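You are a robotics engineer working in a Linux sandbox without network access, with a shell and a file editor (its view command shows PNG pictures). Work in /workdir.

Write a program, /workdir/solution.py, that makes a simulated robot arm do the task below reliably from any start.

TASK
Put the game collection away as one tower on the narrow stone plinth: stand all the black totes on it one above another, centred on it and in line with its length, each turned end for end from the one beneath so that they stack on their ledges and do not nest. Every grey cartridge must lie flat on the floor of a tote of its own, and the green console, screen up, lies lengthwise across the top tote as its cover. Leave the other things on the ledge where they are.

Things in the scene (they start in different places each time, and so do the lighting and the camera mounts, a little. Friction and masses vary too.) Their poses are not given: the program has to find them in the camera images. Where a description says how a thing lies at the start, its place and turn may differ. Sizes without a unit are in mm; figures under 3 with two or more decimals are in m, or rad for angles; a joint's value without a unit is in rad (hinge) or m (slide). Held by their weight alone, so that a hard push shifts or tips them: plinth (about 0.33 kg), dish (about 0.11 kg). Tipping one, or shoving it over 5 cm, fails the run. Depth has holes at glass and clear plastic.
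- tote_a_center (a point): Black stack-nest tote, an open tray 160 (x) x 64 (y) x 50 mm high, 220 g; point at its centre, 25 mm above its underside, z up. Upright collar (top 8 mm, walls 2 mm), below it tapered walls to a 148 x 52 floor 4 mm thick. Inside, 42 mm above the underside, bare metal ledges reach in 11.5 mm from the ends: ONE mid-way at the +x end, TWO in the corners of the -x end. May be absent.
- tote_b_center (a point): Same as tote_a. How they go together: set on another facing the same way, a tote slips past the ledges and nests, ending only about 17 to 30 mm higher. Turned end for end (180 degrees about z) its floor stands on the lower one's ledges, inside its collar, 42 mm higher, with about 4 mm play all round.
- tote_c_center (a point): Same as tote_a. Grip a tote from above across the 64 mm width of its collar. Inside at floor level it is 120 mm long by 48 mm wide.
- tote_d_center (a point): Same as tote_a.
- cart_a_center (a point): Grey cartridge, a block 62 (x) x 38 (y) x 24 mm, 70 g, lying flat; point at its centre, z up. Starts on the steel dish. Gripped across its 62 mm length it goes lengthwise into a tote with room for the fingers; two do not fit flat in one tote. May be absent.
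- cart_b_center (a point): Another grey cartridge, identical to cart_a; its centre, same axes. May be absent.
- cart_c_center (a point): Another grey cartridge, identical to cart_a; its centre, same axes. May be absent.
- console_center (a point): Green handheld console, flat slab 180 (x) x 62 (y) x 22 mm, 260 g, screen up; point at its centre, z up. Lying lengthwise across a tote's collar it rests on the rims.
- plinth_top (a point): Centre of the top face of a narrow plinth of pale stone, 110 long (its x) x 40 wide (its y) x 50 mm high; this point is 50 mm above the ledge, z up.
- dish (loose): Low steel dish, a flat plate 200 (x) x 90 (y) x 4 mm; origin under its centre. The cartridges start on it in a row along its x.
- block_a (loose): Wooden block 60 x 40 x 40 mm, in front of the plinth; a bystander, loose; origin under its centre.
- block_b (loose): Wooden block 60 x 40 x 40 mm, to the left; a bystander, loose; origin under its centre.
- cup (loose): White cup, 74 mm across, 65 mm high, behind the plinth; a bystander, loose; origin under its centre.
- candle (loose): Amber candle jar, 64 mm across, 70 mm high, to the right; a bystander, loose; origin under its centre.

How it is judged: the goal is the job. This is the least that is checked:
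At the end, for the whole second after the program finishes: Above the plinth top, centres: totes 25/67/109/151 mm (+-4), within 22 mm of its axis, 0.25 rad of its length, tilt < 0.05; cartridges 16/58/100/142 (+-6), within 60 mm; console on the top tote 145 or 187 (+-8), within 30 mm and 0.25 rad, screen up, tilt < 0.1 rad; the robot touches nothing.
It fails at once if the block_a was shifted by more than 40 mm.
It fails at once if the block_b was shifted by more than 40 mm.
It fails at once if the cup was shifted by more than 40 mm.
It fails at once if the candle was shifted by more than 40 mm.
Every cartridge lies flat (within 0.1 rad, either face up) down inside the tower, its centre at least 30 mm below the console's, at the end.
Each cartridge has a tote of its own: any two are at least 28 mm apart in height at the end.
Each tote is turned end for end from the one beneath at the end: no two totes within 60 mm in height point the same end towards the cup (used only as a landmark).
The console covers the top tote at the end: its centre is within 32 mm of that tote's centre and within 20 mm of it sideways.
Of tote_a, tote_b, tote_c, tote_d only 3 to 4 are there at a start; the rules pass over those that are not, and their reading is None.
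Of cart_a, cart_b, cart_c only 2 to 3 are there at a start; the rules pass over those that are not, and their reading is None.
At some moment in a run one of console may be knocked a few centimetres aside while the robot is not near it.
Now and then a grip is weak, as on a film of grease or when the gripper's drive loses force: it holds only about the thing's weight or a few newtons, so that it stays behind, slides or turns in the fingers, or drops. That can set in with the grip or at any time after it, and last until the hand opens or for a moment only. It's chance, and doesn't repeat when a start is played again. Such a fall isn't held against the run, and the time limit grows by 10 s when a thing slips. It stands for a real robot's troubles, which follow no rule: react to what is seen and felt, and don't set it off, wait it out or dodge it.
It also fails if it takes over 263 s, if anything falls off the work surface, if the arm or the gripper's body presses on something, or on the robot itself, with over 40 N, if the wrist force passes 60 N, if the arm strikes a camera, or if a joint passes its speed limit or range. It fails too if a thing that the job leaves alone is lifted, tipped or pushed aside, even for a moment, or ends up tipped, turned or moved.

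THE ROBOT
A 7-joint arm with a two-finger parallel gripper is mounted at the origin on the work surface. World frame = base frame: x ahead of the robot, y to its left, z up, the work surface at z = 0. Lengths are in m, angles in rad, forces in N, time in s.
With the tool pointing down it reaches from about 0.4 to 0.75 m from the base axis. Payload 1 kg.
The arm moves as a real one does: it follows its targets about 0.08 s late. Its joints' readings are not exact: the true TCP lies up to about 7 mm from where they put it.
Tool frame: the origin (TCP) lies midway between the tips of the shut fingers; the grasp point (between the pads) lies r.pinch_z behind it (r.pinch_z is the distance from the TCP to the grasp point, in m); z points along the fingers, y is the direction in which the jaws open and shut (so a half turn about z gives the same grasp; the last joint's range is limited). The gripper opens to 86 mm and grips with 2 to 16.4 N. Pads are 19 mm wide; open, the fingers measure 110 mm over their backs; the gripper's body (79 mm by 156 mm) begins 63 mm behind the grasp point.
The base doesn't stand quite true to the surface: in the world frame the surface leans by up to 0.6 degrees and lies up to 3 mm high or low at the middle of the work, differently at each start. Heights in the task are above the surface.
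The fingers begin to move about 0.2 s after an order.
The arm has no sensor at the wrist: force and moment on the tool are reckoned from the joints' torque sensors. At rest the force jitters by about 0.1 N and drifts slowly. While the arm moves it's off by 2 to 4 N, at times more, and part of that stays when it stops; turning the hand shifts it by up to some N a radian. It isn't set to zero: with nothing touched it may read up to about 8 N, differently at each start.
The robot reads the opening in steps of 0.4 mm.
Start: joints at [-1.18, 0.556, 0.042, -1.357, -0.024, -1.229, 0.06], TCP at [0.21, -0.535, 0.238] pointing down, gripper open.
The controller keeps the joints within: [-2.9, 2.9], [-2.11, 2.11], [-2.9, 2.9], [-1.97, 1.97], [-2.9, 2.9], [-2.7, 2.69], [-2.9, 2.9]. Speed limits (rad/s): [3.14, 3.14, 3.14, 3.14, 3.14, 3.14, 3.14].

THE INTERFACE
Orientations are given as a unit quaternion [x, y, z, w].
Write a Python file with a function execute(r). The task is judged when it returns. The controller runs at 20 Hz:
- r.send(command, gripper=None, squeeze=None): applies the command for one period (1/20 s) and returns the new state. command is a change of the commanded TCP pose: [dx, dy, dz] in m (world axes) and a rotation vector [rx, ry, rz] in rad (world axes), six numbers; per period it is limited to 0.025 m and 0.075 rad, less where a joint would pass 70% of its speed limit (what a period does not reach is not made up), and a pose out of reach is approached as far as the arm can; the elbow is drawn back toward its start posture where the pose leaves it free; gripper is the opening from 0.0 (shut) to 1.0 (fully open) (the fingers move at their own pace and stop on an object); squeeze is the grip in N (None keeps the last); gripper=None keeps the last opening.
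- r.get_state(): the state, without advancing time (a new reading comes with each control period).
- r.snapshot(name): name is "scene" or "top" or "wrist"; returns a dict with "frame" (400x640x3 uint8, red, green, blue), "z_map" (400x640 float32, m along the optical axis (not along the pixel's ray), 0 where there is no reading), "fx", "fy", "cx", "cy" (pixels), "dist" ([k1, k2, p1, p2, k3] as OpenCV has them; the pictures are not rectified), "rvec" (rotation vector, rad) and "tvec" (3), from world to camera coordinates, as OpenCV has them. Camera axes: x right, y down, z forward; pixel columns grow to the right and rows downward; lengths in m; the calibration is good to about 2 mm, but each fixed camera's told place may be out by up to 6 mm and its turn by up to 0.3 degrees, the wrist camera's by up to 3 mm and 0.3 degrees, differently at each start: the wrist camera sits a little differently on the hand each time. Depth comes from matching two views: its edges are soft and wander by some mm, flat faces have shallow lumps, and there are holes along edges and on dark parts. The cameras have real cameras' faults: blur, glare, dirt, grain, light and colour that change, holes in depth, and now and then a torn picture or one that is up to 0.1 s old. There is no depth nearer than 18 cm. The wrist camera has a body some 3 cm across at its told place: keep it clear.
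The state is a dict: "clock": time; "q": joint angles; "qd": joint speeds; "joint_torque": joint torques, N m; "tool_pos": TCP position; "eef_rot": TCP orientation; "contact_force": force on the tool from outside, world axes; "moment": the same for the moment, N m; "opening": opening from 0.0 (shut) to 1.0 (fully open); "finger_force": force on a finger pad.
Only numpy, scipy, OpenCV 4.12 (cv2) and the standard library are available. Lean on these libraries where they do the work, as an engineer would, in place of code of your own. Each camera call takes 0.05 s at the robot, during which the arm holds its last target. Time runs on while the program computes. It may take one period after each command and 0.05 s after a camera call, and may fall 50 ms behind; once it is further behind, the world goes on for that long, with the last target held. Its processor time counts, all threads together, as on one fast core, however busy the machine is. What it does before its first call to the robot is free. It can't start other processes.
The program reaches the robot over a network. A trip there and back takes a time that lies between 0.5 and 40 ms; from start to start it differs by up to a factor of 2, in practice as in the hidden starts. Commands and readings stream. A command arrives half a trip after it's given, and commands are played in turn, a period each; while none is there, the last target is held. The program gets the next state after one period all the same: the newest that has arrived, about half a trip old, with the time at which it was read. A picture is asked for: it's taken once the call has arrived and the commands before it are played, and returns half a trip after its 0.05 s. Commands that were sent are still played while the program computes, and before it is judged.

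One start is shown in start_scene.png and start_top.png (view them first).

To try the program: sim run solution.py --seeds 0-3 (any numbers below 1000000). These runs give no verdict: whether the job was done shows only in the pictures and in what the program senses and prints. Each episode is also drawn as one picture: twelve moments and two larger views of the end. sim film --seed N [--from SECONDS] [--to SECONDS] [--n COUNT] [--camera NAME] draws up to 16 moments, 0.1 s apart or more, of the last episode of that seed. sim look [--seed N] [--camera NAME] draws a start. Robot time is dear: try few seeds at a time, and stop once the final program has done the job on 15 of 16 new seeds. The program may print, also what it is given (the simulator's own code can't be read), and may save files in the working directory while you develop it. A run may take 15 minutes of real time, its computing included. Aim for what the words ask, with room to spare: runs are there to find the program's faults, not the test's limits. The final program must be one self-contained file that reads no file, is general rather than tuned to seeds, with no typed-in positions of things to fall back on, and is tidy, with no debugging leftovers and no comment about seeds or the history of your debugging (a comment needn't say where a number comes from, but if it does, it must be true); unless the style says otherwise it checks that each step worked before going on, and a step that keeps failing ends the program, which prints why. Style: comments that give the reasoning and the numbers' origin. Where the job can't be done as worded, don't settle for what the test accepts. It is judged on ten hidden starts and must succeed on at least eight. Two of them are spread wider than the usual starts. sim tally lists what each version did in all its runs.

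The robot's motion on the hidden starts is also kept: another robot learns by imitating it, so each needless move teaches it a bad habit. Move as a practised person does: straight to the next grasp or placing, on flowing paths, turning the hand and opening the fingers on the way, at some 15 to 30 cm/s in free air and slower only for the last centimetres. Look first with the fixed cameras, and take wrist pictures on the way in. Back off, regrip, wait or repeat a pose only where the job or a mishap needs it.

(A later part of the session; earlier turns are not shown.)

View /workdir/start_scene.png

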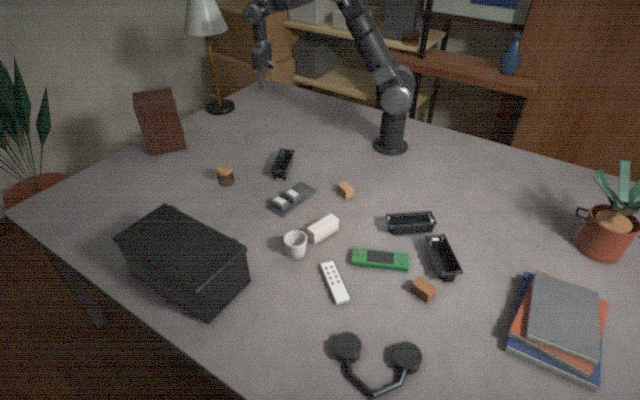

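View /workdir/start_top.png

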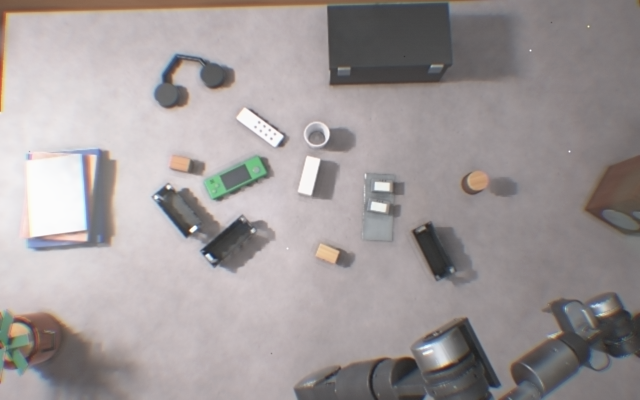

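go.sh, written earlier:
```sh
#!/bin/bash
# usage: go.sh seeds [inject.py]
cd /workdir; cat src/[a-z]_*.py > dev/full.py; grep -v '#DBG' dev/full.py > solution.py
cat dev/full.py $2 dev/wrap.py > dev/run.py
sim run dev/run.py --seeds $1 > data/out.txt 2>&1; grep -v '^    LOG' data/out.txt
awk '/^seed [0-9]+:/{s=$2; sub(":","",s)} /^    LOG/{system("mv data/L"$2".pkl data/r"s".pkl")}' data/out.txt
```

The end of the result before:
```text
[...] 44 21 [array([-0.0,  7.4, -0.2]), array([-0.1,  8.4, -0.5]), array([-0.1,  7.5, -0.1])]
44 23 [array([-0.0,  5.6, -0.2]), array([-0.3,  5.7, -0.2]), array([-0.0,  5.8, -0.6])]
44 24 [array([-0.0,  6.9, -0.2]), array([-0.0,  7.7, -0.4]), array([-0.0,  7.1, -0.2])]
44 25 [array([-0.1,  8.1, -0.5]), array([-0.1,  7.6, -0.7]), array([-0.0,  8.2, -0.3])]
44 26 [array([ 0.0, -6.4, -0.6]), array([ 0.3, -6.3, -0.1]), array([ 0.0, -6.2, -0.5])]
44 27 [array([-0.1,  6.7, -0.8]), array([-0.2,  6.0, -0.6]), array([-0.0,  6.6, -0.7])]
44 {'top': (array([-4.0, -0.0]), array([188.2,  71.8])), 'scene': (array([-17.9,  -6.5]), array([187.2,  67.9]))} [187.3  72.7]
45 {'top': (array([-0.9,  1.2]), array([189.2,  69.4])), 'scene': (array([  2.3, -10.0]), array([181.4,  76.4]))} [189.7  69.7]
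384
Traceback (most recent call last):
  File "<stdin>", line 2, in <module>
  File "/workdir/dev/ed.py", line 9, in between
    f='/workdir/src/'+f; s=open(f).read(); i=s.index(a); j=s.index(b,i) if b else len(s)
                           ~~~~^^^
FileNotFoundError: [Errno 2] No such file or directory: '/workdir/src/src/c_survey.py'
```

```bash
cd /workdir; python3 - <<'E'
import sys; sys.path.insert(0,'dev'); from ed import *
between('c_survey.py','    mask = cv2.morphologyEx((green > strong / 2)','def label_cue','''    mask = cv2.morphologyEx((green > strong / 2).astype(np.uint8), cv2.MORPH_OPEN, np.ones((3, 3)))
    if strong < 0.05 or not mask.any():
        return None
    # The screen parts the two green ends, so patches up to 10 cm apart count as one.
    labels = cv2.connectedComponents(cv2.dilate(mask, np.ones((25, 25))))[1] * mask
    return rectangle(points[labels == np.bincount(labels[mask > 0]).argmax()])


''')
sub('g_world.py','''            if seen:
                self''','''            if seen and abs(seen[1] - SIZE["console"][0]) < 0.025:
                self''')
E
cat src/[a-z]_*.py > dev/full.py; python3 dev/t6.py | grep top
```

```text
8 {'top': (array([-1.2,  0.5]), array([184.6,  68.7])), 'scene': (array([-19.1,  -7.9]), array([191.8,  62.5]))} [184.8  70.4]
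9 {'top': (array([-0.2,  8.6]), array([175.4,  70.7])), 'scene': (array([-3.8, -4.3]), array([187.2,  74.1]))} [180.9  71.7]
10 {'top': (array([-4.9,  4.5]), array([182.5,  68.3])), 'scene': (array([-17.3,  -9.5]), array([187.1,  82.0]))} [172.0  68.0]
11 {'top': (array([1.6, 1.2]), array([180.7,  71.6])), 'scene': (array([-17.8, -10.1]), array([184.6,  76.9]))} [71.0 59.9]
34 {'top': (array([-5.2, -3.6]), array([184.3,  69.8])), 'scene': (array([-6.7, -6.2]), array([193.3,  68.1]))} [186.3  68.2]
35 {'top': (array([-0.0,  2.0]), array([184.2,  66.1])), 'scene': (array([-15.5,   0.3]), array([194.7,  65.0]))} [185.2  67.4]
36 {'top': (array([-1.0, -1.0]), array([183.8,  67.9])), 'scene': (array([-14.0, -18.0]), array([192.3,  67.9]))} [186.9  69.2]
40 {'top': (array([ 1.2, -1.8]), array([184.9,  68.4])), 'scene': (array([-10.2, -13.1]), array([193.1,  69.7]))} [183.0  69.8]
41 {'top': (array([ 0.9, -3.3]), array([185.7,  69.1])), 'scene': (array([-10.9,  -5.5]), array([184.5,  87.8]))} [184.5  69.2]
42 {'top': (array([-1.4, -3.8]), array([187.2,  72.1])), 'scene': (array([-10.5,  -9.2]), array([199.9,  73.9]))} [188.6  74.0]
43 {'top': (array([0.4, 1.8]), array([185.8,  71.2])), 'scene': (array([-14.7,  -6.3]), array([182.8,  76.2]))} [186.6  73.0]
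44 {'top': (array([-4.0, -0.0]), array([188.2,  71.8])), 'scene': (array([-17.9,  -6.5]), array([187.2,  67.9]))} [187.3  72.7]
45 {'top': (array([-0.9,  1.2]), array([189.2,  69.4])), 'scene': (array([  2.3, -10.0]), array([181.4,  76.4]))} [189.7  69.7]
```

```bash
cd /workdir; dev/go.sh 46-49
```

```text
seed 46: ran (58.96 s, 0.86 s of it while the program computed)
  peaks (forces smoothed over 0.04 s; joint_speed as a share of its limit): {'wrist_N': 10.33, 'joint_speed': 0.5}
  printed:
    [  0.0] found 3 totes and 3 cartridges
    [  9.7]    down felt=True short=0.4 err=[ 0.8 -0.6]
    [ 17.5]    down felt=True short=0.6 err=[0.2 0.1]
    [ 26.9]    down felt=True short=0.2 err=[-0.3 -0.4]
    [ 29.2]    contents True (array([ 0.0009, -0.0004, -0.0213]), np.True_)
    [ 33.3]    held [-0.0003  0.      0.0184 -0.     -0.0073  0.    ] -> [-0.0007  0.0005  0.0191 -0.0028  0.0156  0.    ]
    [ 34.4]    down felt=True short=0.4 err=[-0.9 -0.2]
    [ 34.8]    tower off [-1.  -0.6 -1.  -0.3  2.1  0.6]
    [ 36.8]    contents True (array([-0.0037,  0.    , -0.0211]), np.True_)
    [ 40.3]    held [ 0.0016  0.      0.0174 -0.      0.0141 -0.    ] -> [ 0.0021  0.0007  0.0177 -0.0033  0.0149 -0.    ]
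    [ 41.5]    down felt=True short=-0.2 err=[-0.  -0.1]
    [ 41.8]    tower off [ 0.6 -0.1 -0.  -0.3  1.7  0.3]
    [ 43.8]    contents True (array([ 0.0019,  0.0002, -0.0208]), np.True_)
    [ 47.5]    held [ 0.0006  0.      0.0174  0.      0.008  -0.    ] -> [ 0.0012  0.0006  0.0185  0.0017  0.0096 -0.0001]
    [ 48.8]    down felt=True short=0.2 err=[ 0.4 -0.3]
    [ 49.1]    tower off [-0.1 -0.6  0.1  0.4  0.4 -0.2]
    [ 49.1]    console moved scene [ 0.074 -0.004]
    [ 55.1]    held [-0.0005  0.      0.0151 -0.      0.0065 -0.    ] -> [-0.0007  0.0004  0.0155 -0.0004  0.0044  0.0001]
    [ 56.1]    down felt=True short=1.0 err=[ 0.2 -0.8]
    [ 57.4]    console off [-1.3  1.5  0.5 -4.7  1.4 -6.1]
    [ 57.4] the tower is complete
seed 47: ran (52.67 s, 0.8 s of it while the program computed)
  peaks (forces smoothed over 0.04 s; joint_speed as a share of its limit): {'wrist_N': 9.65, 'joint_speed': 0.47}
  printed:
    [  0.0] found 3 totes and 2 cartridges
    [ 10.4]    down felt=True short=0.2 err=[ 0.6 -0.4]
    [ 18.5]    down felt=True short=0.3 err=[ 0.4 -0.6]
    [ 20.8]    contents True (array([-0.0022,  0.0001, -0.0211]), np.True_)
    [ 25.5]    held [-0.0008  0.      0.0176  0.      0.0055  0.    ] -> [-0.0009  0.0006  0.0181  0.0026  0.0065  0.    ]
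    [ 26.5]    down felt=True short=1.1 err=[ 0.2 -0.3]
    [ 26.8]    tower off [-0.1 -0.4  0.5 -0.7 -0.6 13. ]
    [ 29.4]    contents False None
    [ 33.5]    held [-0.0001  0.      0.0171  0.      0.0028 -0.    ] -> [-0.0004  0.0006  0.019  -0.0006  0.0022  0.    ]
    [ 34.9]    down felt=True short=-0.5 err=[-0.2 -0.2]
    [ 35.2]    tower off [-1.  -1.5 -0.2 -2.8  0.6 12.8]
    [ 37.6]    contents True (array([-0.0019, -0.0004, -0.0212]), np.True_)
    [ 41.5]    held [-0.0002  0.      0.0181  0.     -0.0048  0.    ] -> [ 0.0002  0.0008  0.0185 -0.     -0.0039 -0.    ]
    [ 43.0]    down felt=True short=0.2 err=[-0.2 -0.1]
    [ 43.3]    tower off [-1.5 -1.   0.5  0.3 -0.  12.8]
    [ 43.3]    console moved top [ 0.032 -0.02 ]
    [ 48.8]    held [-0.0007  0.      0.0147 -0.      0.0191 -0.    ] -> [ 0.0002  0.0006  0.0145 -0.0067  0.0186 -0.    ]
    [ 49.9]    down felt=True short=-0.3 err=[0.3 0.2]
    [ 51.1]    console off [-0.8 -0.5  0.2  0.9 -0.8  7.9]
    [ 51.1] the tower is complete
seed 48: ran (58.6 s, 0.87 s of it while the program computed)
  peaks (forces smoothed over 0.04 s; joint_speed as a share of its limit): {'wrist_N': 8.64, 'joint_speed': 0.42}
  printed:
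    [  0.0] found 3 totes and 3 cartridges
    [  9.6]    down felt=True short=1.1 err=[ 0.3 -0.1]
    [ 16.8]    down felt=True short=1.3 err=[ 0.2 -0. ]
    [ 26.2]    down felt=True short=3.7 err=[0.3 0.1]
    [ 28.5]    contents True (array([-0.0043,  0.    , -0.0196]), np.True_)
    [ 32.8]    held [-0.0005  0.      0.0167  0.      0.0167 -0.    ] -> [0.0008 0.002  0.0194 0.0026 0.0717 0.0002]
    [ 34.2]    down felt=True short=0.0 err=[ 1.3 -0.4]
    [ 34.5]    tower off [-0.7 -0.5 -2.7 -1.2 -3.4 -1. ]
    [ 36.5]    contents True (array([ 0.0039, -0.0005, -0.02  ]), np.True_)
    [ 40.1]    held [ 0.0003  0.      0.0175 -0.      0.0011  0.    ] -> [ 0.0004  0.0019  0.0181  0.0005  0.005  -0.0001]
    [ 41.1]    down felt=True short=1.0 err=[-0.6 -0.3]
    [ 41.5]    tower off [-0.2  0.7  0.2 -3.3  4.7  1.8]
    [ 43.2]    contents True (array([-0.0042,  0.    , -0.0205]), np.True_)
    [ 47.0]    held [-0.0016  0.      0.0174  0.      0.0054 -0.    ] -> [-0.0014  0.0019  0.0173  0.0037  0.0094 -0.0001]
    [ 48.4]    down felt=True short=0.2 err=[ 0.3 -0.5]
    [ 48.8]    tower off [ 0.  -0.3 -0.1 -2.8  2.8  0.7]
    [ 48.8]    console moved top [0.    0.001]
    [ 54.6]    held [-0.0001  0.      0.0159 -0.      0.0064 -0.    ] -> [ 0.0001  0.0019  0.0141 -0.0021  0.0047  0.0001]
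    [ 55.8]    down felt=True short=0.6 err=[-0.2  0.2]
    [ 57.0]    console off [-1.5  0.7  2.   1.1 -1.8  4. ]
    [ 57.0] the tower is complete
seed 49: ran (58.53 s, 0.88 s of it while the program computed)
  peaks (forces smoothed over 0.04 s; joint_speed as a share of its limit): {'wrist_N': 9.12, 'joint_speed': 0.48}
  printed:
    [  0.0] found 4 totes and 2 cartridges
    [ 10.8]    down felt=True short=-0.3 err=[-1.2  0.9]
    [ 18.0]    down felt=True short=-0.2 err=[0.5 0.2]
    [ 20.0]    contents True (array([ 0.0029,  0.0003, -0.0211]), np.True_)
    [ 24.4]    held [-0.0002  0.      0.0171 -0.      0.0184  0.    ] -> [ 0.0009 -0.0008  0.0192 -0.0005  0.0213 -0.0001]
    [ 25.6]    down felt=True short=1.3 err=[-0.5 -0. ]
    [ 25.9]    tower off [ -1.1   1.    0.9  -0.4   1.1 -11.3]
    [ 27.7]    contents False None
    [ 31.1]    held [0.0001 0.     0.0173 0.     0.0171 0.    ] -> [ 0.0013 -0.0009  0.0185  0.0002  0.0175  0.    ]
    [ 32.5]    down felt=True short=-0.2 err=[ 0.1 -0.2]
    [ 32.9]    tower off [ -0.5  -0.1  -0.6  -0.9  -1.3 -11.2]
    [ 35.0]    contents True (array([ 0.0022, -0.0004, -0.0221]), np.True_)
    [ 38.7]    held [ 0.0003  0.      0.0176 -0.      0.0058 -0.    ] -> [ 0.0011 -0.0008  0.0184  0.0016  0.0085  0.    ]
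    [ 40.0]    down felt=True short=0.6 err=[ 0.3 -0.4]
    [ 40.4]    tower off [ -0.3   0.8  -0.2  -1.1  -2.  -11.9]
    [ 42.7]    contents False None
    [ 46.7]    held [ 0.0006  0.      0.0184  0.     -0.0002 -0.    ] -> [ 0.0013 -0.0009  0.0193  0.0004  0.0007 -0.    ]
    [ 47.9]    down felt=True short=0.7 err=[ 0.3 -0.1]
    [ 48.2]    tower off [ -0.3   0.3   0.2   1.3  -0.  -11.5]
    [ 48.2]    console moved top [0.002 0.002]
    [ 54.7]    held [ 0.0001  0.      0.0165 -0.     -0.0034 -0.    ] -> [ 0.0007 -0.0009  0.0146  0.0003 -0.0417  0.    ]
    [ 55.7]    down felt=True short=-1.1 err=[ 0.8 -0.1]
    [ 56.9]    console off [-1.1  1.2  0.1  5.   2.2 -7.5]
    [ 56.9] the tower is complete
seed 46 drawn, picture: /workdir/pics/film_41_46.png
seed 47 drawn, picture: /workdir/pics/film_41_47.png
seed 48 drawn, picture: /workdir/pics/film_41_48.png
seed 49 drawn, picture: /workdir/pics/film_41_49.png
4 run
```

```bash
cd /workdir; dev/go.sh 50-53 dev/inj.py | grep -v "down felt\|contents\| held \["
```

```text
seed 50: ran (91.31 s, 1.36 s of it while the program computed)
  peaks (forces smoothed over 0.04 s; joint_speed as a share of its limit): {'wrist_N': 17.72, 'joint_speed': 0.7}
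  printed:
    [  0.0] found 3 totes and 3 cartridges
    [  7.6] INJECT cartridge [0.536 0.188 0.075] tower dist 0.271
    [  8.0] mishap: it slipped out of the fingers
    [  9.0]    located cartridge [0.48049231 0.26313846 0.0231692  0.5191461  0.         0.        ]
    [ 20.5] INJECT cartridge [ 0.435 -0.174  0.105] tower dist 0.25
    [ 20.9] mishap: it slipped out of the fingers
    [ 21.9]    located cartridge [ 0.45350565 -0.17880902  0.0264183   2.12939563  0.          0.        ]
    [ 35.4] INJECT tote [ 0.403 -0.316  0.109] tower dist 0.363
    [ 35.9] mishap: it slipped out of the fingers
    [ 37.1]    located tote [ 0.472      -0.192       0.09428043  0.65449847  0.          0.        ]
    [ 42.9]    tower off [ -0.6   0.2   1.5   0.1  -1.1 -15.7]
    [ 50.1]    tower off [ -0.6   0.1   0.1  -4.3  -0.  -15.2]
    [ 55.8] INJECT tote [0.567 0.048 0.196] tower dist 0.135
    [ 56.3] mishap: it slipped out of the fingers
    [ 57.0]    located tote [0.54       0.12       0.05021552 0.65449847 0.         0.        ]
    [ 57.7]    tower now [-2.  -1.6 92.5  5.7 -0.6  1.7]
    [ 59.0] mishap: a cartridge no longer lies flat in its tote
    [ 59.9]    located cartridge [0.60918457 0.02552306 0.02048093 0.90975314 0.         0.        ]
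    [ 73.4] mishap: the hand ran into something
    [ 73.5] mishap: the hand ran into something
    [ 81.7]    tower off [ -0.7   0.8   1.3  -6.    7.2 -23.9]
    [ 81.7]    console moved top [0.001 0.002]
    [ 89.6]    console off [-1.8  3.  -0.4 -3.9  0.9  1.1]
    [ 89.6] the tower is complete
seed 51: ran (70.33 s, 0.92 s of it while the program computed)
  peaks (forces smoothed over 0.04 s; joint_speed as a share of its limit): {'wrist_N': 24.57, 'joint_speed': 0.49}
  printed:
    [  0.0] found 4 totes and 2 cartridges
    [  9.7] INJECT cartridge [ 0.47  -0.52   0.027] tower dist 0.534
    [ 14.7] INJECT cartridge [ 0.535 -0.227  0.1  ] tower dist 0.251
    [ 15.1] mishap: it slipped out of the fingers
    [ 15.9]    located cartridge [ 0.52827582 -0.15268967  0.02621061  1.16590449  0.          0.        ]
    [ 23.0] INJECT tote [0.472 0.017 0.115] tower dist 0.007
    [ 23.5] mishap: the hand ran into something
    [ 23.8] mishap: the hand ran into something
    [ 32.0] mishap: it slipped out of the fingers
    [ 37.1] INJECT tote [0.464 0.013 0.085] tower dist 0.002
    [ 37.6]    tower off [-0.5 -0.3 -0.4 -0.3 -1.8  4. ]
    [ 44.7]    tower off [-0.2  0.7 -0.5 -1.9 -2.3  3.8]
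    [ 51.9]    tower off [ 0.2 -0.2  0.6 -1.  -1.3  4.1]
    [ 60.4]    tower off [-0.2 -0.5 -0.7 -4.  -3.4  4.5]
    [ 60.4]    console moved top [ 0.066 -0.038]
    [ 68.7]    console off [-0.5  0.2  1.   1.9 -2.   1.5]
    [ 68.7] the tower is complete
seed 52: ran (57.83 s, 10.17 s of it while the program computed)
  peaks (forces smoothed over 0.04 s; joint_speed as a share of its limit): {'wrist_N': 18.56, 'joint_speed': 0.49}
  printed:
    [  0.0] found 4 totes and 3 cartridges
    [  8.0] INJECT cartridge [0.424 0.337 0.091] tower dist 0.292
    [  8.5] mishap: it slipped out of the fingers
    [  9.3]    located cartridge [0.34740002 0.32980002 0.02698234 1.89254687 0.         0.        ]
    [ 32.8]    tower off [-0.6 -0.2 -1.3 -0.6 -1.6  6.7]
    [ 37.7] INJECT tote [0.465 0.048 0.157] tower dist 0.002
    [ 38.1] mishap: the tote caught above its seat
    [ 38.3] mishap: the hand ran into something
    [ 38.4] mishap: it slipped out of the fingers
    [ 38.5] mishap: the hand ran into something
    [ 41.5] the wrist camera does not find the tower
    [ 44.1] mishap: the wrist camera does not find the tote
    [ 44.7]    located tote [ 0.46       -0.024       0.08912721  2.48709418  0.          0.        ]
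    [ 48.3] mishap: the wrist camera does not find the tote
    [ 48.9]    located tote [ 0.46       -0.024       0.0892439   2.48709418  0.          0.        ]
    [ 52.2] mishap: the wrist camera does not find the tote
    [ 52.8]    located tote [ 0.46       -0.024       0.08920732  2.48709418  0.          0.        ]
    [ 56.2] mishap: the wrist camera does not find the tote
    [ 56.2] stopped: a step keeps failing: the wrist camera does not find the tote
seed 53: ran (62.4 s, 0.88 s of it while the program computed)
  peaks (forces smoothed over 0.04 s; joint_speed as a share of its limit): {'wrist_N': 10.61, 'joint_speed': 0.45}
  printed:
    [  0.0] found 3 totes and 2 cartridges
    [ 14.8] INJECT cartridge [0.573 0.139 0.061] tower dist 0.212
    [ 15.2] mishap: it slipped out of the fingers
    [ 16.2]    located cartridge [0.504      0.252      0.02605918 3.14159265 0.         0.        ]
    [ 20.3] INJECT cartridge [0.402 0.256 0.105] tower dist 0.275
    [ 20.9] mishap: it slipped out of the fingers
    [ 21.8]    located cartridge [0.352      0.256      0.03081911 3.14159265 0.         0.        ]
    [ 28.4] INJECT tote [ 0.43  -0.019  0.087] tower dist 0.001
    [ 29.2]    tower off [-1.4 -0.  -0.7 -1.5 -0.7 -5.9]
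    [ 36.1]    tower off [-0.6 -0.7 -0.   0.6  0.2 -5. ]
    [ 44.0]    tower off [-0.6  0.1 -0.4 -0.4  0.1 -5.7]
    [ 44.0]    console moved top [-0.004 -0.058]
    [ 47.6] mishap: it slipped out of the fingers
    [ 50.9] INJECT console [ 0.519 -0.183  0.139] tower dist 0.187
    [ 51.4] mishap: it slipped out of the fingers
    [ 52.2]    located console [ 0.51718298 -0.17837988  0.02573128  0.23783595  0.          0.        ]
    [ 53.3]    tower now [ -3.1  -0.3 132.   -3.2  -3.6   9. ]
    [ 60.8]    console off [ 0.   2.1  2.3 -1.2 -0.2 -1.2]
    [ 60.8] the tower is complete
seed 50 drawn, picture: /workdir/pics/film_45_50.png
seed 51 drawn, picture: /workdir/pics/film_45_51.png
seed 52 drawn, picture: /workdir/pics/film_45_52.png
seed 53 drawn, picture: /workdir/pics/film_45_53.png
4 run
```

```bash
cd /workdir; sim film --seed 52 --from 37 --to 40 --n 16; python3 dev/show.py 52 36 42; sed -n '/^seed 52/,/^seed 53/p' data/out.txt | sed -n 12,30p
```

```text
picture: /workdir/pics/part_1_52.png
    [ 32.4]    down felt=True short=-1.2 err=[-0.4  0. ]
    [ 32.8]    tower off [-0.6 -0.2 -1.3 -0.6 -1.6  6.7]
    [ 34.2]    contents True (array([ 0.0021,  0.0001, -0.0231]), np.True_)
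    [ 37.6]    held [-0.      0.      0.0173  0.      0.0131 -0.    ] -> [ 0.0002  0.0009  0.0157  0.0033  0.0154 -0.0001]
    [ 37.7] INJECT tote [0.465 0.048 0.157] tower dist 0.002
    [ 38.1]    down felt=True short=17.3 err=[0.2 0.2]
    [ 38.1]    held [ 0.0002  0.0009  0.0157  0.0033  0.0154 -0.0001] -> [ 0.0035 -0.0007  0.0008  0.0036  0.056  -0.    ]
    [ 38.1] mishap: the tote caught above its seat
    [ 38.3] mishap: the hand ran into something
    [ 38.4] mishap: it slipped out of the fingers
    [ 38.5] mishap: the hand ran into something
    [ 41.5] the wrist camera does not find the tower
    [ 44.1] mishap: the wrist camera does not find the tote
    [ 44.7]    located tote [ 0.46       -0.024       0.08912721  2.48709418  0.          0.        ]
    [ 48.3] mishap: the wrist camera does not find the tote
    [ 48.9]    located tote [ 0.46       -0.024       0.0892439   2.48709418  0.          0.        ]
    [ 52.2] mishap: the wrist camera does not find the tote
    [ 52.8]    located tote [ 0.46       -0.024       0.08920732  2.48709418  0.          0.        ]
    [ 56.2] mishap: the wrist camera does not find the tote
```

View /workdir/pics/part_1_52.png

View /workdir/data/v1.png

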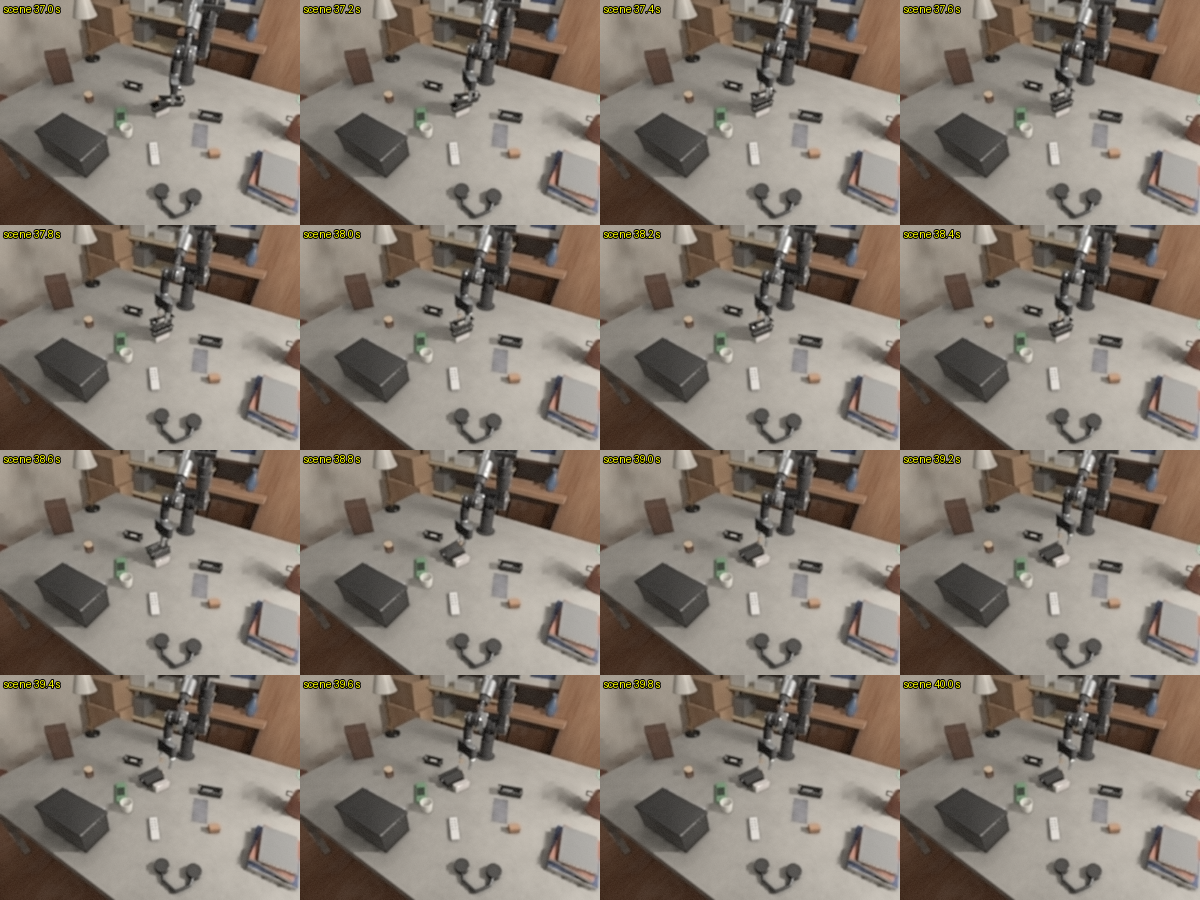

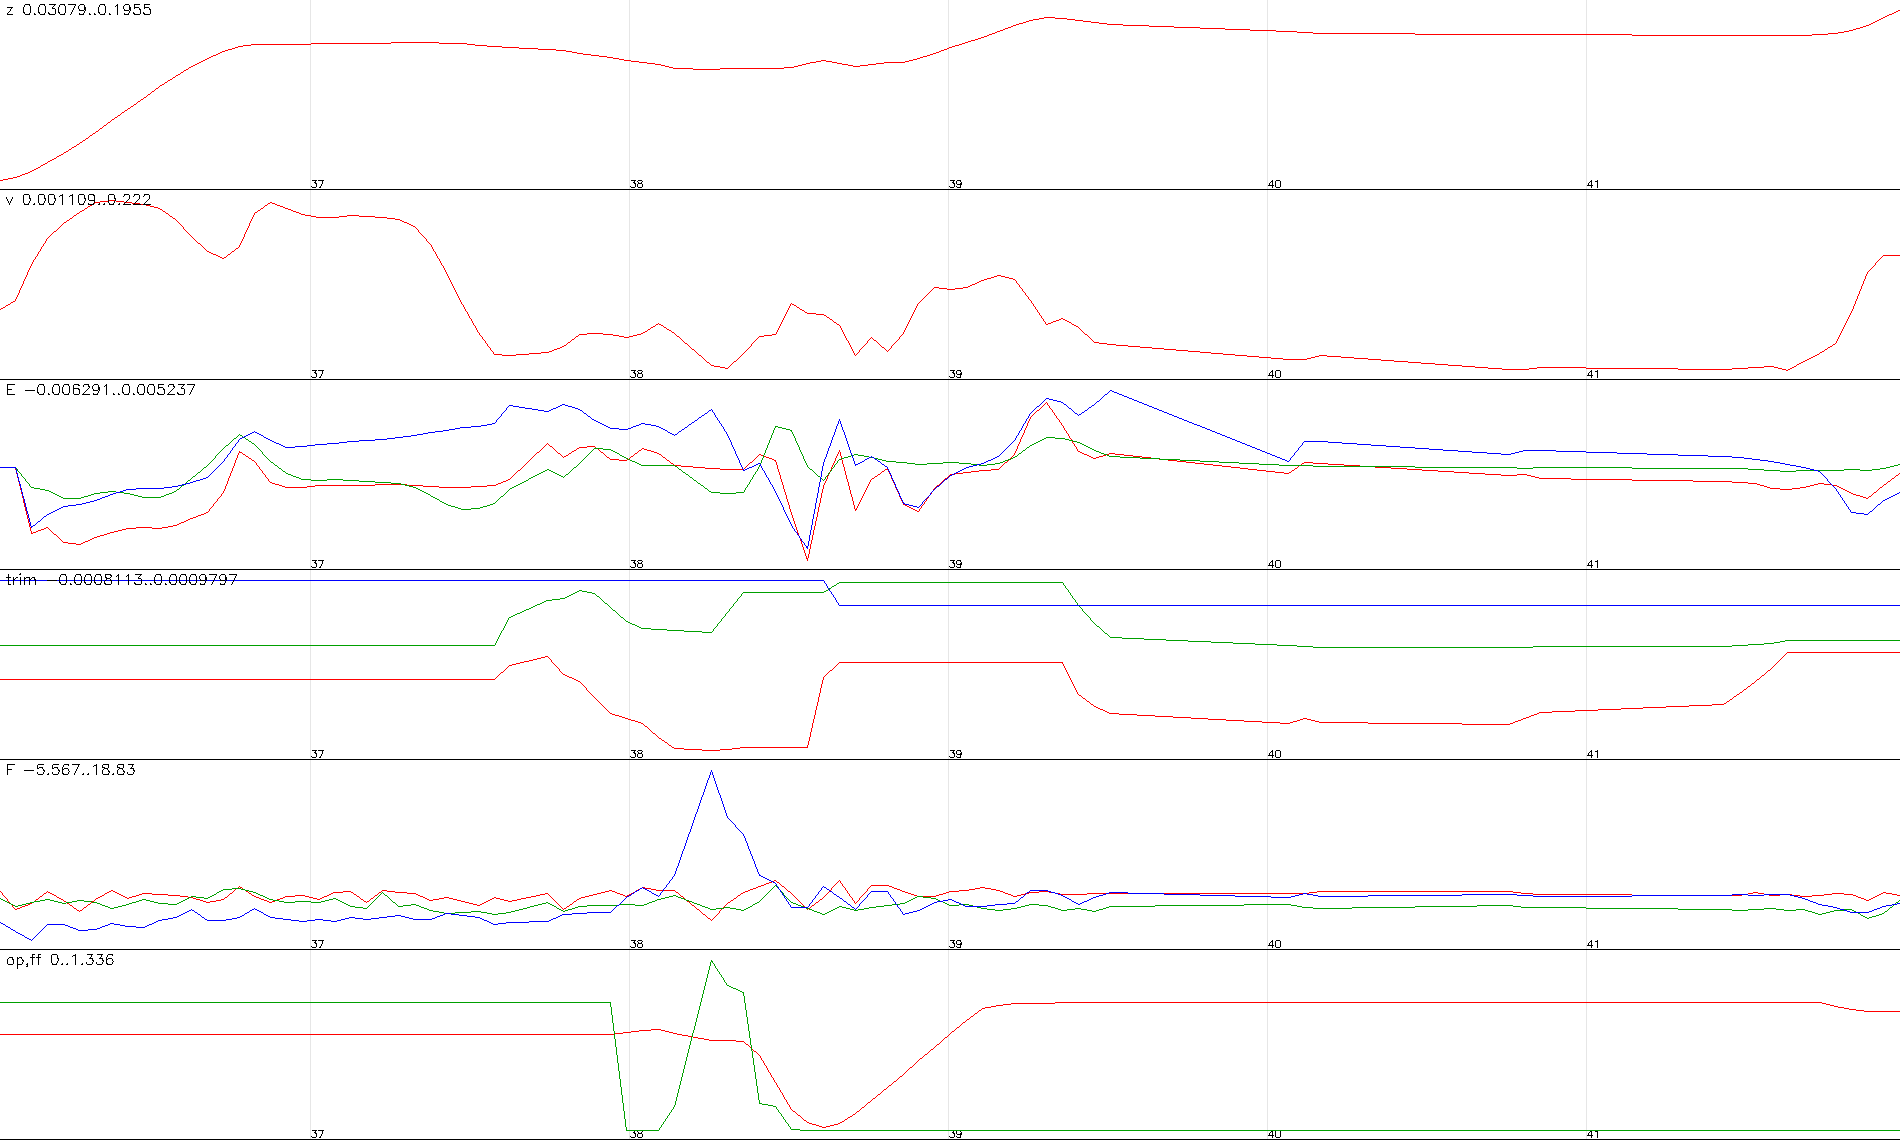

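```bash
cd /workdir; sed -n '/^seed 50/,/^seed 51/p' data/out.txt | sed -n '28,50p'; sim film --seed 50 --from 71.5 --to 76 --n 12 --camera wrist; python3 dev/show.py 50 70 77
```

```text
    [ 57.0]    located tote [0.54       0.12       0.05021552 0.65449847 0.         0.        ]
    [ 57.7]    tower now [-2.  -1.6 92.5  5.7 -0.6  1.7]
    [ 59.0]    contents True None
    [ 59.0] mishap: a cartridge no longer lies flat in its tote
    [ 59.9]    located cartridge [0.60918457 0.02552306 0.02048093 0.90975314 0.         0.        ]
    [ 66.9]    down felt=True short=4.1 err=[ 3.1 -1.7]
    [ 73.2]    down felt=True short=1.5 err=[-0.6 -0.3]
    [ 73.4] mishap: the hand ran into something
    [ 73.5] mishap: the hand ran into something
    [ 76.8]    contents True (array([-0.003 ,  0.    , -0.0178]), np.True_)
    [ 80.2]    held [ 0.0008  0.      0.0188 -0.     -0.0035  0.    ] -> [ 0.0043 -0.0009  0.0237  0.003  -0.0019  0.0002]
    [ 81.4]    down felt=True short=0.9 err=[ 0.1 -1. ]
    [ 81.7]    tower off [ -0.7   0.8   1.3  -6.    7.2 -23.9]
    [ 81.7]    console moved top [0.001 0.002]
    [ 87.4]    held [-0.0021  0.      0.0162  0.      0.0052  0.    ] -> [-0.0019 -0.001   0.0171 -0.0032  0.0048  0.0001]
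    [ 88.3]    down felt=True short=0.2 err=[0.1 0.1]
    [ 89.6]    console off [-1.8  3.  -0.4 -3.9  0.9  1.1]
    [ 89.6] the tower is complete
    LOG ea526f50
seed 51: ran (70.33 s, 0.92 s of it while the program computed)
seed 50 drawn, picture: /workdir/pics/film_45_50.png
seed 51 drawn, picture: /workdir/pics/film_45_51.png
picture: /workdir/pics/part_2_50.png
```

View /workdir/pics/part_2_50.png

View /workdir/data/v1.png

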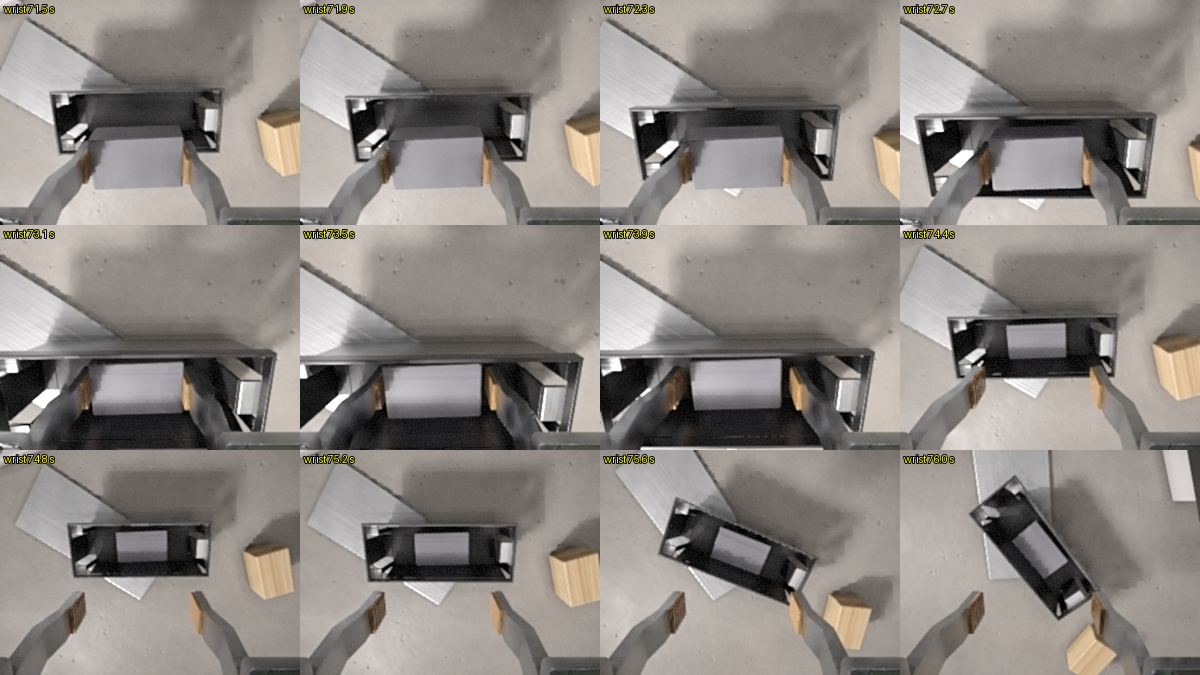

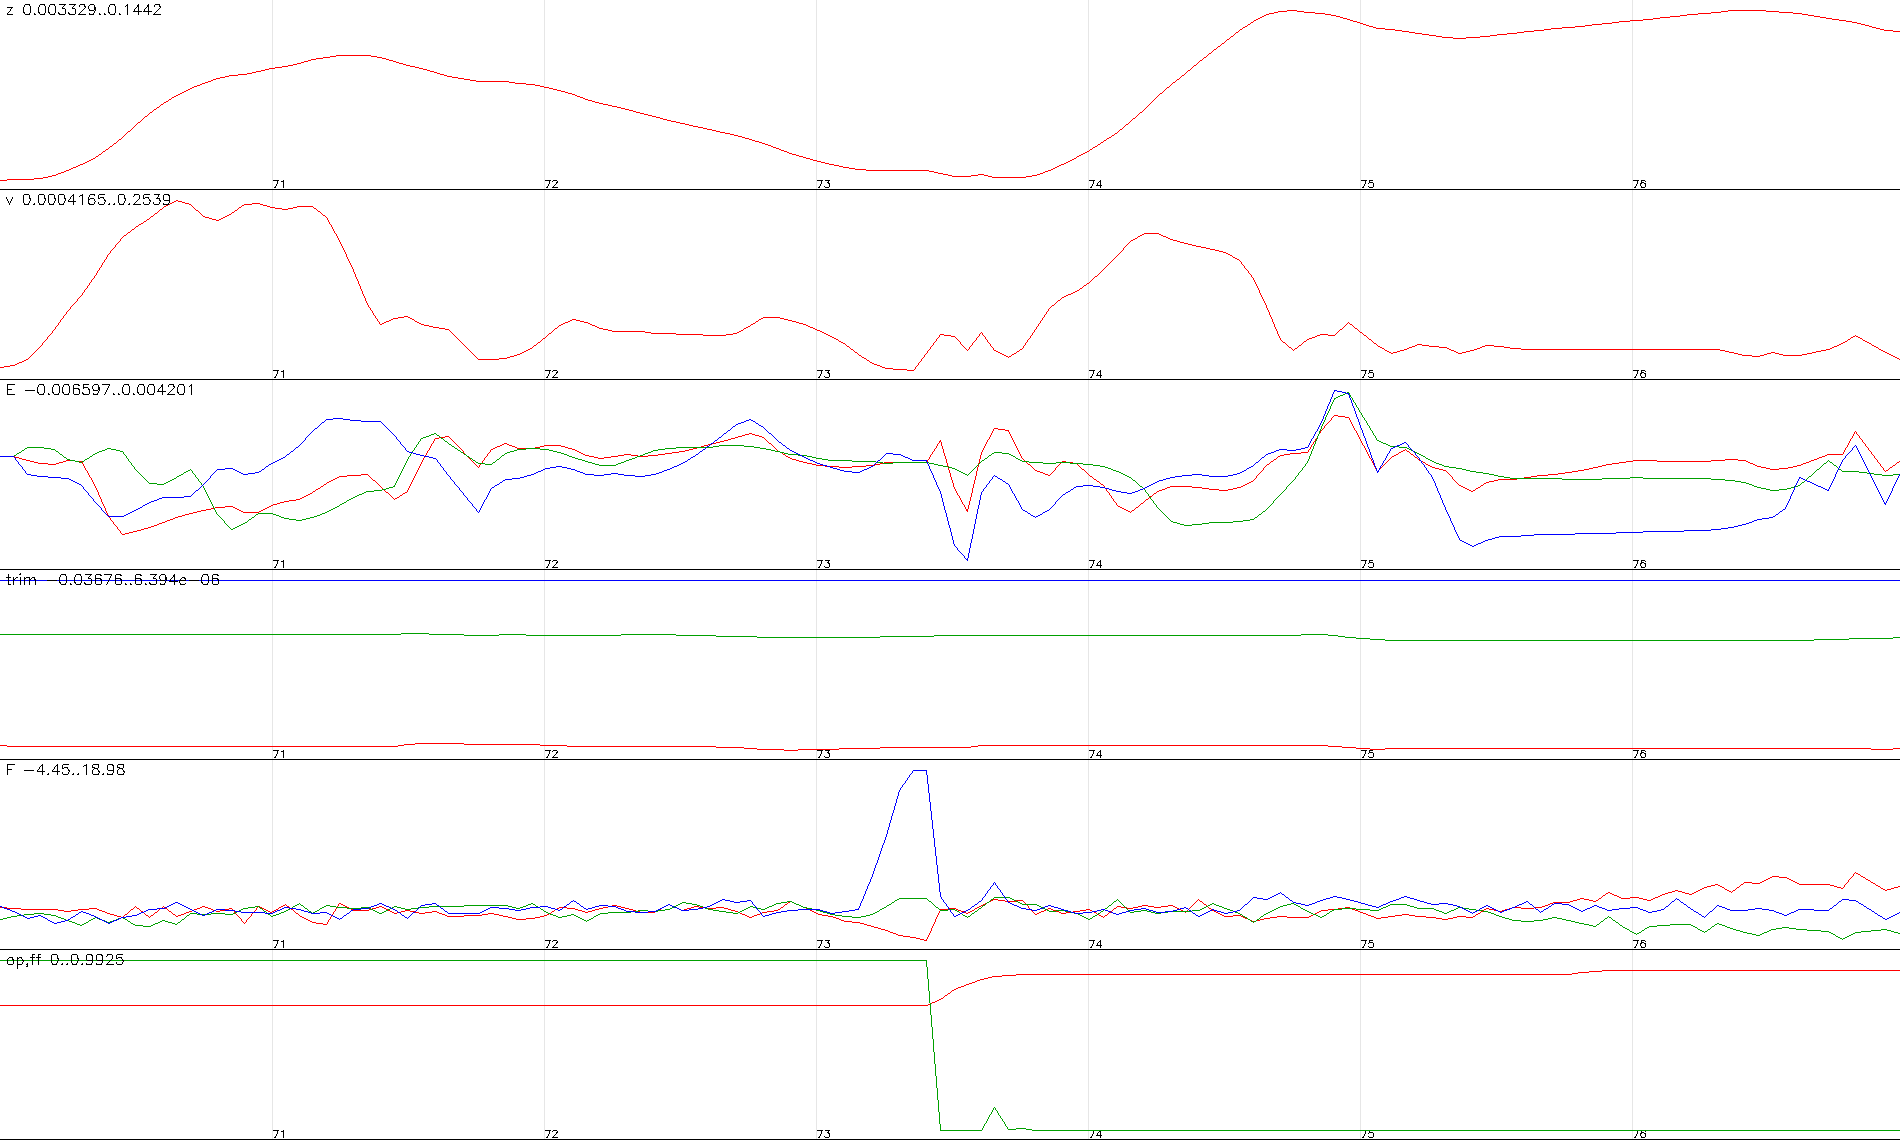

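```bash
cd /workdir; python3 dev/show.py 50 59 70; cat dev/wrap.py; python3 - <<'E'
import sys; sys.path.insert(0,'dev'); from load import load
import numpy as np
np.set_printoptions(precision=2,suppress=True,linewidth=200)
L=load(50)
for s in L['steps'][::4]:
    if 60<s[0]['clock']<69.5: print(round(s[0]['clock'],2),np.array(s[0]['q']),np.array(s[0]['tool_pos']),[np.round(x,3) for x in s[2:]])
E
```

```text

# ---- dev harness
import pickle as _pk, time as _tm, os as _os, traceback as _tb
_LOG=dict(steps=[],shots=[],fits=[])
class _R:
    def __init__(s,r): s.r=r; s.pinch_z=r.pinch_z; s.t=0; s.job=None
    def get_state(s): return s.r.get_state()
    def send(s,c,gripper=None,squeeze=None):
        if _INJECT: c,gripper,squeeze=_INJECT(s,c,gripper,squeeze)
        st=s.r.send(c,gripper=gripper,squeeze=squeeze); s.t=st['clock']
        a=s.job.arm if s.job and hasattr(s.job,'arm') else None
        _LOG['steps'].append((st,a.targets[-1].copy() if a else None,a.trim.copy() if a else None,gripper)); return st
    def snapshot(s,n):
        d=s.r.snapshot(n); _LOG['shots'].append((n,s.t,d)); return d
_INJECT=globals().get('_INJECT')
_ref=Outline.refine
def _refine(self,p,sigma):
    f=_ref(self,p,sigma); _LOG['fits'].append((len(_LOG['shots'])-1,'o',self.view.camera.copy(),f.pose.copy(),self.half*2,f.support)); return f
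Outline.refine=_refine
_ff=flat_face
def flat_face(view,*a,**k):
    f=_ff(view,*a,**k)
    if f is not None: _LOG['fits'].append((len(_LOG['shots'])-1,'f',view.camera.copy(),f.pose.copy(),(f.length,f.width),0))
    return f
_ji=Job.__init__
def _init(self,r): r.job=self; _ji(self,r)
Job.__init__=_init
_ex=execute; _pr=print
def execute(r):
    global print
    w=_R(r)
    print=lambda *a: _pr(f'[{w.t:5.1f}]',*a)
    np.set_printoptions(suppress=True,linewidth=170)
    try: _ex(w)
    except Exception: _pr(_tb.format_exc())
    for n in('top','scene'): _LOG['shots'].append((n,w.t,r.snapshot(n)))
    nm='%08x'%(hash(tuple(np.round(_LOG['shots'][0][2]['tvec'],6)))&0xffffffff)
    _LOG['shots']=[(n,t,dict(d,frame=cv2.imencode('.jpg',d['frame'],[1,97])[1],z_map=cv2.imencode('.png',np.round(np.clip(d['z_map'],0,3)*(20000 if n=='wrist' else 2000)).astype(np.uint16))[1])) for n,t,d in _LOG['shots']]
    _pr('LOG',nm); _pk.dump(_LOG,open(f'/workdir/data/L{nm}.pkl','wb'))
60.03 [ 0.2   0.45  0.06 -1.51 -0.03 -1.18 -0.4 ] [0.52 0.1  0.25] [array([-0.,  0., -0.,  0.,  0.,  0.]), np.float64(0.93)]
60.23 [ 0.2   0.45  0.05 -1.5  -0.02 -1.19 -0.37] [0.52 0.1  0.25] [array([-0.,  0., -0.,  0.,  0.,  0.]), np.float64(0.93)]
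60.43 [ 0.21  0.49  0.   -1.48 -0.   -1.17 -0.22] [0.53 0.09 0.24] [array([-0.,  0., -0.,  0.,  0.,  0.]), np.float64(0.907)]
60.63 [ 0.22  0.55 -0.05 -1.46  0.03 -1.13 -0.01] [0.55 0.08 0.21] [array([-0.,  0., -0.,  0.,  0.,  0.]), np.float64(0.907)]
60.83 [ 0.22  0.61 -0.1  -1.43  0.06 -1.11  0.21] [0.56 0.06 0.19] [array([-0.,  0., -0.,  0.,  0.,  0.]), np.float64(0.907)]
61.03 [ 0.22  0.67 -0.14 -1.39  0.1  -1.08  0.42] [0.58 0.05 0.17] [array([-0.,  0., -0.,  0.,  0.,  0.]), np.float64(0.907)]
61.23 [ 0.21  0.73 -0.17 -1.36  0.13 -1.06  0.6 ] [0.59 0.04 0.15] [array([-0.,  0., -0.,  0.,  0.,  0.]), np.float64(0.907)]
61.43 [ 0.2   0.75 -0.17 -1.36  0.13 -1.03  0.67] [0.6  0.04 0.13] [array([-0.,  0., -0.,  0.,  0.,  0.]), np.float64(0.907)]
61.69 [ 0.19  0.76 -0.15 -1.38  0.12 -1.    0.67] [0.59 0.04 0.12] [array([-0., -0., -0.,  0.,  0.,  0.]), np.float64(0.907)]
61.89 [ 0.19  0.76 -0.15 -1.41  0.1  -0.95  0.69] [0.6  0.03 0.11] [array([-0., -0., -0.,  0.,  0.,  0.]), np.float64(0.907)]
62.09 [ 0.32  0.75 -0.25 -1.53  0.03 -0.75  0.79] [0.6  0.03 0.11] [array([-0., -0., -0.,  0.,  0.,  0.]), np.float64(0.907)]
62.29 [ 0.45  0.77 -0.35 -1.63 -0.02 -0.55  0.9 ] [0.6  0.04 0.1 ] [array([-0., -0., -0.,  0.,  0.,  0.]), np.float64(0.907)]
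62.49 [ 0.47  0.81 -0.36 -1.67 -0.03 -0.47  0.93] [0.59 0.04 0.07] [array([-0., -0., -0.,  0.,  0.,  0.]), np.float64(0.907)]
62.69 [ 0.48  0.85 -0.36 -1.69 -0.03 -0.42  0.95] [0.59 0.04 0.05] [array([-0., -0., -0.,  0.,  0.,  0.]), np.float64(0.907)]
62.89 [ 0.47  0.88 -0.36 -1.69 -0.03 -0.39  0.96] [0.59 0.04 0.03] [array([-0.,  0., -0.,  0.,  0.,  0.]), np.float64(0.907)]
63.09 [ 0.46  0.9  -0.35 -1.69 -0.03 -0.37  0.96] [0.59 0.03 0.02] [array([ 0., -0., -0.,  0.,  0.,  0.]), np.float64(0.907)]
63.29 [ 0.45  0.92 -0.34 -1.68 -0.04 -0.36  0.96] [0.6  0.03 0.01] [array([ 0.,  0., -0.,  0.,  0.,  0.]), np.float64(0.907)]
63.49 [ 0.44  0.93 -0.34 -1.68 -0.04 -0.35  0.96] [0.6  0.03 0.01] [array([ 0.,  0., -0.,  0.,  0.,  0.]), np.float64(0.907)]
63.69 [ 0.44  0.94 -0.33 -1.68 -0.04 -0.35  0.97] [0.6  0.03 0.  ] [array([ 0.,  0., -0.,  0.,  0.,  0.]), np.float64(0.0)]
63.89 [ 0.44  0.94 -0.33 -1.68 -0.04 -0.34  0.97] [0.6  0.03 0.  ] [array([ 0.,  0., -0.,  0.,  0.,  0.]), np.float64(0.0)]
64.09 [ 0.44  0.94 -0.33 -1.68 -0.05 -0.34  0.97] [0.6  0.03 0.  ] [array([ 0.,  0., -0.,  0.,  0.,  0.]), np.float64(0.0)]
64.29 [ 0.44  0.93 -0.33 -1.68 -0.05 -0.35  0.97] [0.6  0.03 0.01] [array([ 0.,  0., -0.,  0.,  0.,  0.]), np.float64(0.0)]
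64.49 [ 0.46  0.88 -0.34 -1.71 -0.05 -0.37  0.98] [0.59 0.04 0.03] [array([ 0.,  0., -0.,  0.,  0.,  0.]), np.float64(0.0)]
64.69 [ 0.47  0.83 -0.36 -1.83 -0.05 -0.3   0.96] [0.55 0.02 0.03] [array([ 0.,  0., -0.,  0.,  0.,  0.]), np.float64(0.0)]
64.89 [ 0.49  0.79 -0.41 -1.96  0.06 -0.21  0.82] [ 0.51 -0.01  0.04] [array([ 0.,  0., -0.,  0.,  0.,  0.]), np.float64(0.0)]
65.09 [ 0.55  0.81 -0.53 -1.97  0.49 -0.22  0.4 ] [ 0.48 -0.02  0.04] [array([ 0.,  0., -0.,  0.,  0.,  0.]), np.float64(0.0)]
65.29 [ 0.59  0.86 -0.66 -1.97  0.9  -0.28 -0.  ] [ 0.46 -0.03  0.04] [array([ 0.,  0., -0.,  0.,  0.,  0.]), np.float64(0.0)]
65.49 [ 0.61  0.9  -0.74 -1.97  1.11 -0.33 -0.22] [ 0.46 -0.03  0.04] [array([-0.01, -0.01, -0.  ,  0.  ,  0.  ,  0.  ]), np.float64(0.0)]
65.69 [ 0.67  1.03 -0.93 -1.96  1.42 -0.51 -0.48] [ 0.44 -0.04  0.03] [array([-0.02, -0.01, -0.  ,  0.  ,  0.  ,  0.  ]), np.float64(0.0)]
65.89 [ 0.73  1.3  -1.2  -1.96  1.67 -0.83 -0.61] [ 0.44 -0.04  0.02] [array([-0.02, -0.01, -0.  ,  0.  , -0.  ,  0.  ]), np.float64(0.0)]
66.09 [ 0.74  1.43 -1.31 -1.96  1.75 -0.97 -0.63] [ 0.44 -0.04  0.01] [array([-0.03, -0.01,  0.  ,  0.  , -0.  ,  0.  ]), np.float64(0.0)]
66.29 [ 0.74  1.45 -1.33 -1.97  1.76 -1.   -0.63] [ 0.44 -0.04  0.02] [array([-0.03, -0.01,  0.  ,  0.  , -0.  ,  0.  ]), np.float64(0.0)]
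66.49 [ 0.74  1.46 -1.34 -1.97  1.76 -1.01 -0.63] [ 0.43 -0.05  0.01] [array([-0.03, -0.01,  0.  ,  0.  , -0.  ,  0.  ]), np.float64(0.0)]
66.69 [ 0.74  1.47 -1.34 -1.97  1.77 -1.01 -0.63] [ 0.43 -0.05  0.01] [array([-0.03, -0.01,  0.  ,  0.  , -0.  ,  0.  ]), np.float64(0.0)]
66.89 [ 0.74  1.49 -1.34 -1.97  1.79 -1.01 -0.63] [ 0.44 -0.05  0.01] [array([-0.03, -0.01,  0.  ,  0.  , -0.  ,  0.  ]), np.float64(0.0)]
67.09 [ 0.75  1.49 -1.34 -1.97  1.79 -1.01 -0.62] [ 0.44 -0.05  0.01] [array([-0.03, -0.01,  0.  ,  0.  , -0.  ,  0.  ]), np.float64(0.907)]
67.29 [ 0.75  1.49 -1.34 -1.97  1.79 -1.02 -0.62] [ 0.43 -0.04  0.  ] [array([-0.03, -0.01,  0.  ,  0.  , -0.  ,  0.  ]), np.float64(0.907)]
67.49 [ 0.75  1.49 -1.34 -1.97  1.78 -1.02 -0.62] [ 0.43 -0.04  0.  ] [array([-0.04, -0.01,  0.  ,  0.  , -0.  ,  0.  ]), np.float64(0.907)]
67.69 [ 0.75  1.43 -1.36 -1.96  1.69 -1.02 -0.58] [ 0.43 -0.04  0.03] [array([-0.04, -0.01,  0.  ,  0.  , -0.  ,  0.  ]), np.float64(0.907)]
67.89 [ 0.71  1.34 -1.4  -1.87  1.49 -1.13 -0.49] [ 0.43 -0.04  0.07] [array([-0.04, -0.01,  0.  ,  0.  , -0.  ,  0.  ]), np.float64(0.907)]
68.09 [ 0.61  1.25 -1.42 -1.73  1.28 -1.31 -0.39] [ 0.43 -0.04  0.12] [array([-0.04, -0.01,  0.  ,  0.  , -0.  ,  0.  ]), np.float64(0.907)]
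68.35 [ 0.57  1.17 -1.35 -1.66  1.16 -1.34 -0.32] [ 0.43 -0.04  0.13] [array([-0.03, -0.01,  0.  ,  0.  , -0.  ,  0.  ]), np.float64(0.907)]
68.55 [ 0.56  1.14 -1.27 -1.67  1.13 -1.26 -0.29] [ 0.43 -0.04  0.12] [array([-0.03, -0.01,  0.  ,  0.  , -0.  ,  0.  ]), np.float64(0.907)]
68.75 [ 0.54  1.12 -1.18 -1.68  1.11 -1.17 -0.26] [ 0.43 -0.04  0.09] [array([-0.04, -0.01,  0.  ,  0.  , -0.  ,  0.  ]), np.float64(0.907)]
68.95 [ 0.5   1.12 -1.09 -1.69  1.1  -1.09 -0.24] [ 0.44 -0.05  0.07] [array([-0.04, -0.01,  0.  ,  0.  , -0.  ,  0.  ]), np.float64(0.907)]
69.15 [ 0.47  1.12 -1.   -1.7   1.09 -1.01 -0.23] [ 0.44 -0.05  0.04] [array([-0.04, -0.01,  0.  ,  0.  , -0.  ,  0.  ]), np.float64(0.907)]
69.35 [ 0.45  1.11 -0.93 -1.71  1.08 -0.95 -0.22] [ 0.44 -0.05  0.02] [array([-0.04, -0.01,  0.  ,  0.  , -0.  ,  0.  ]), np.float64(0.907)]
```

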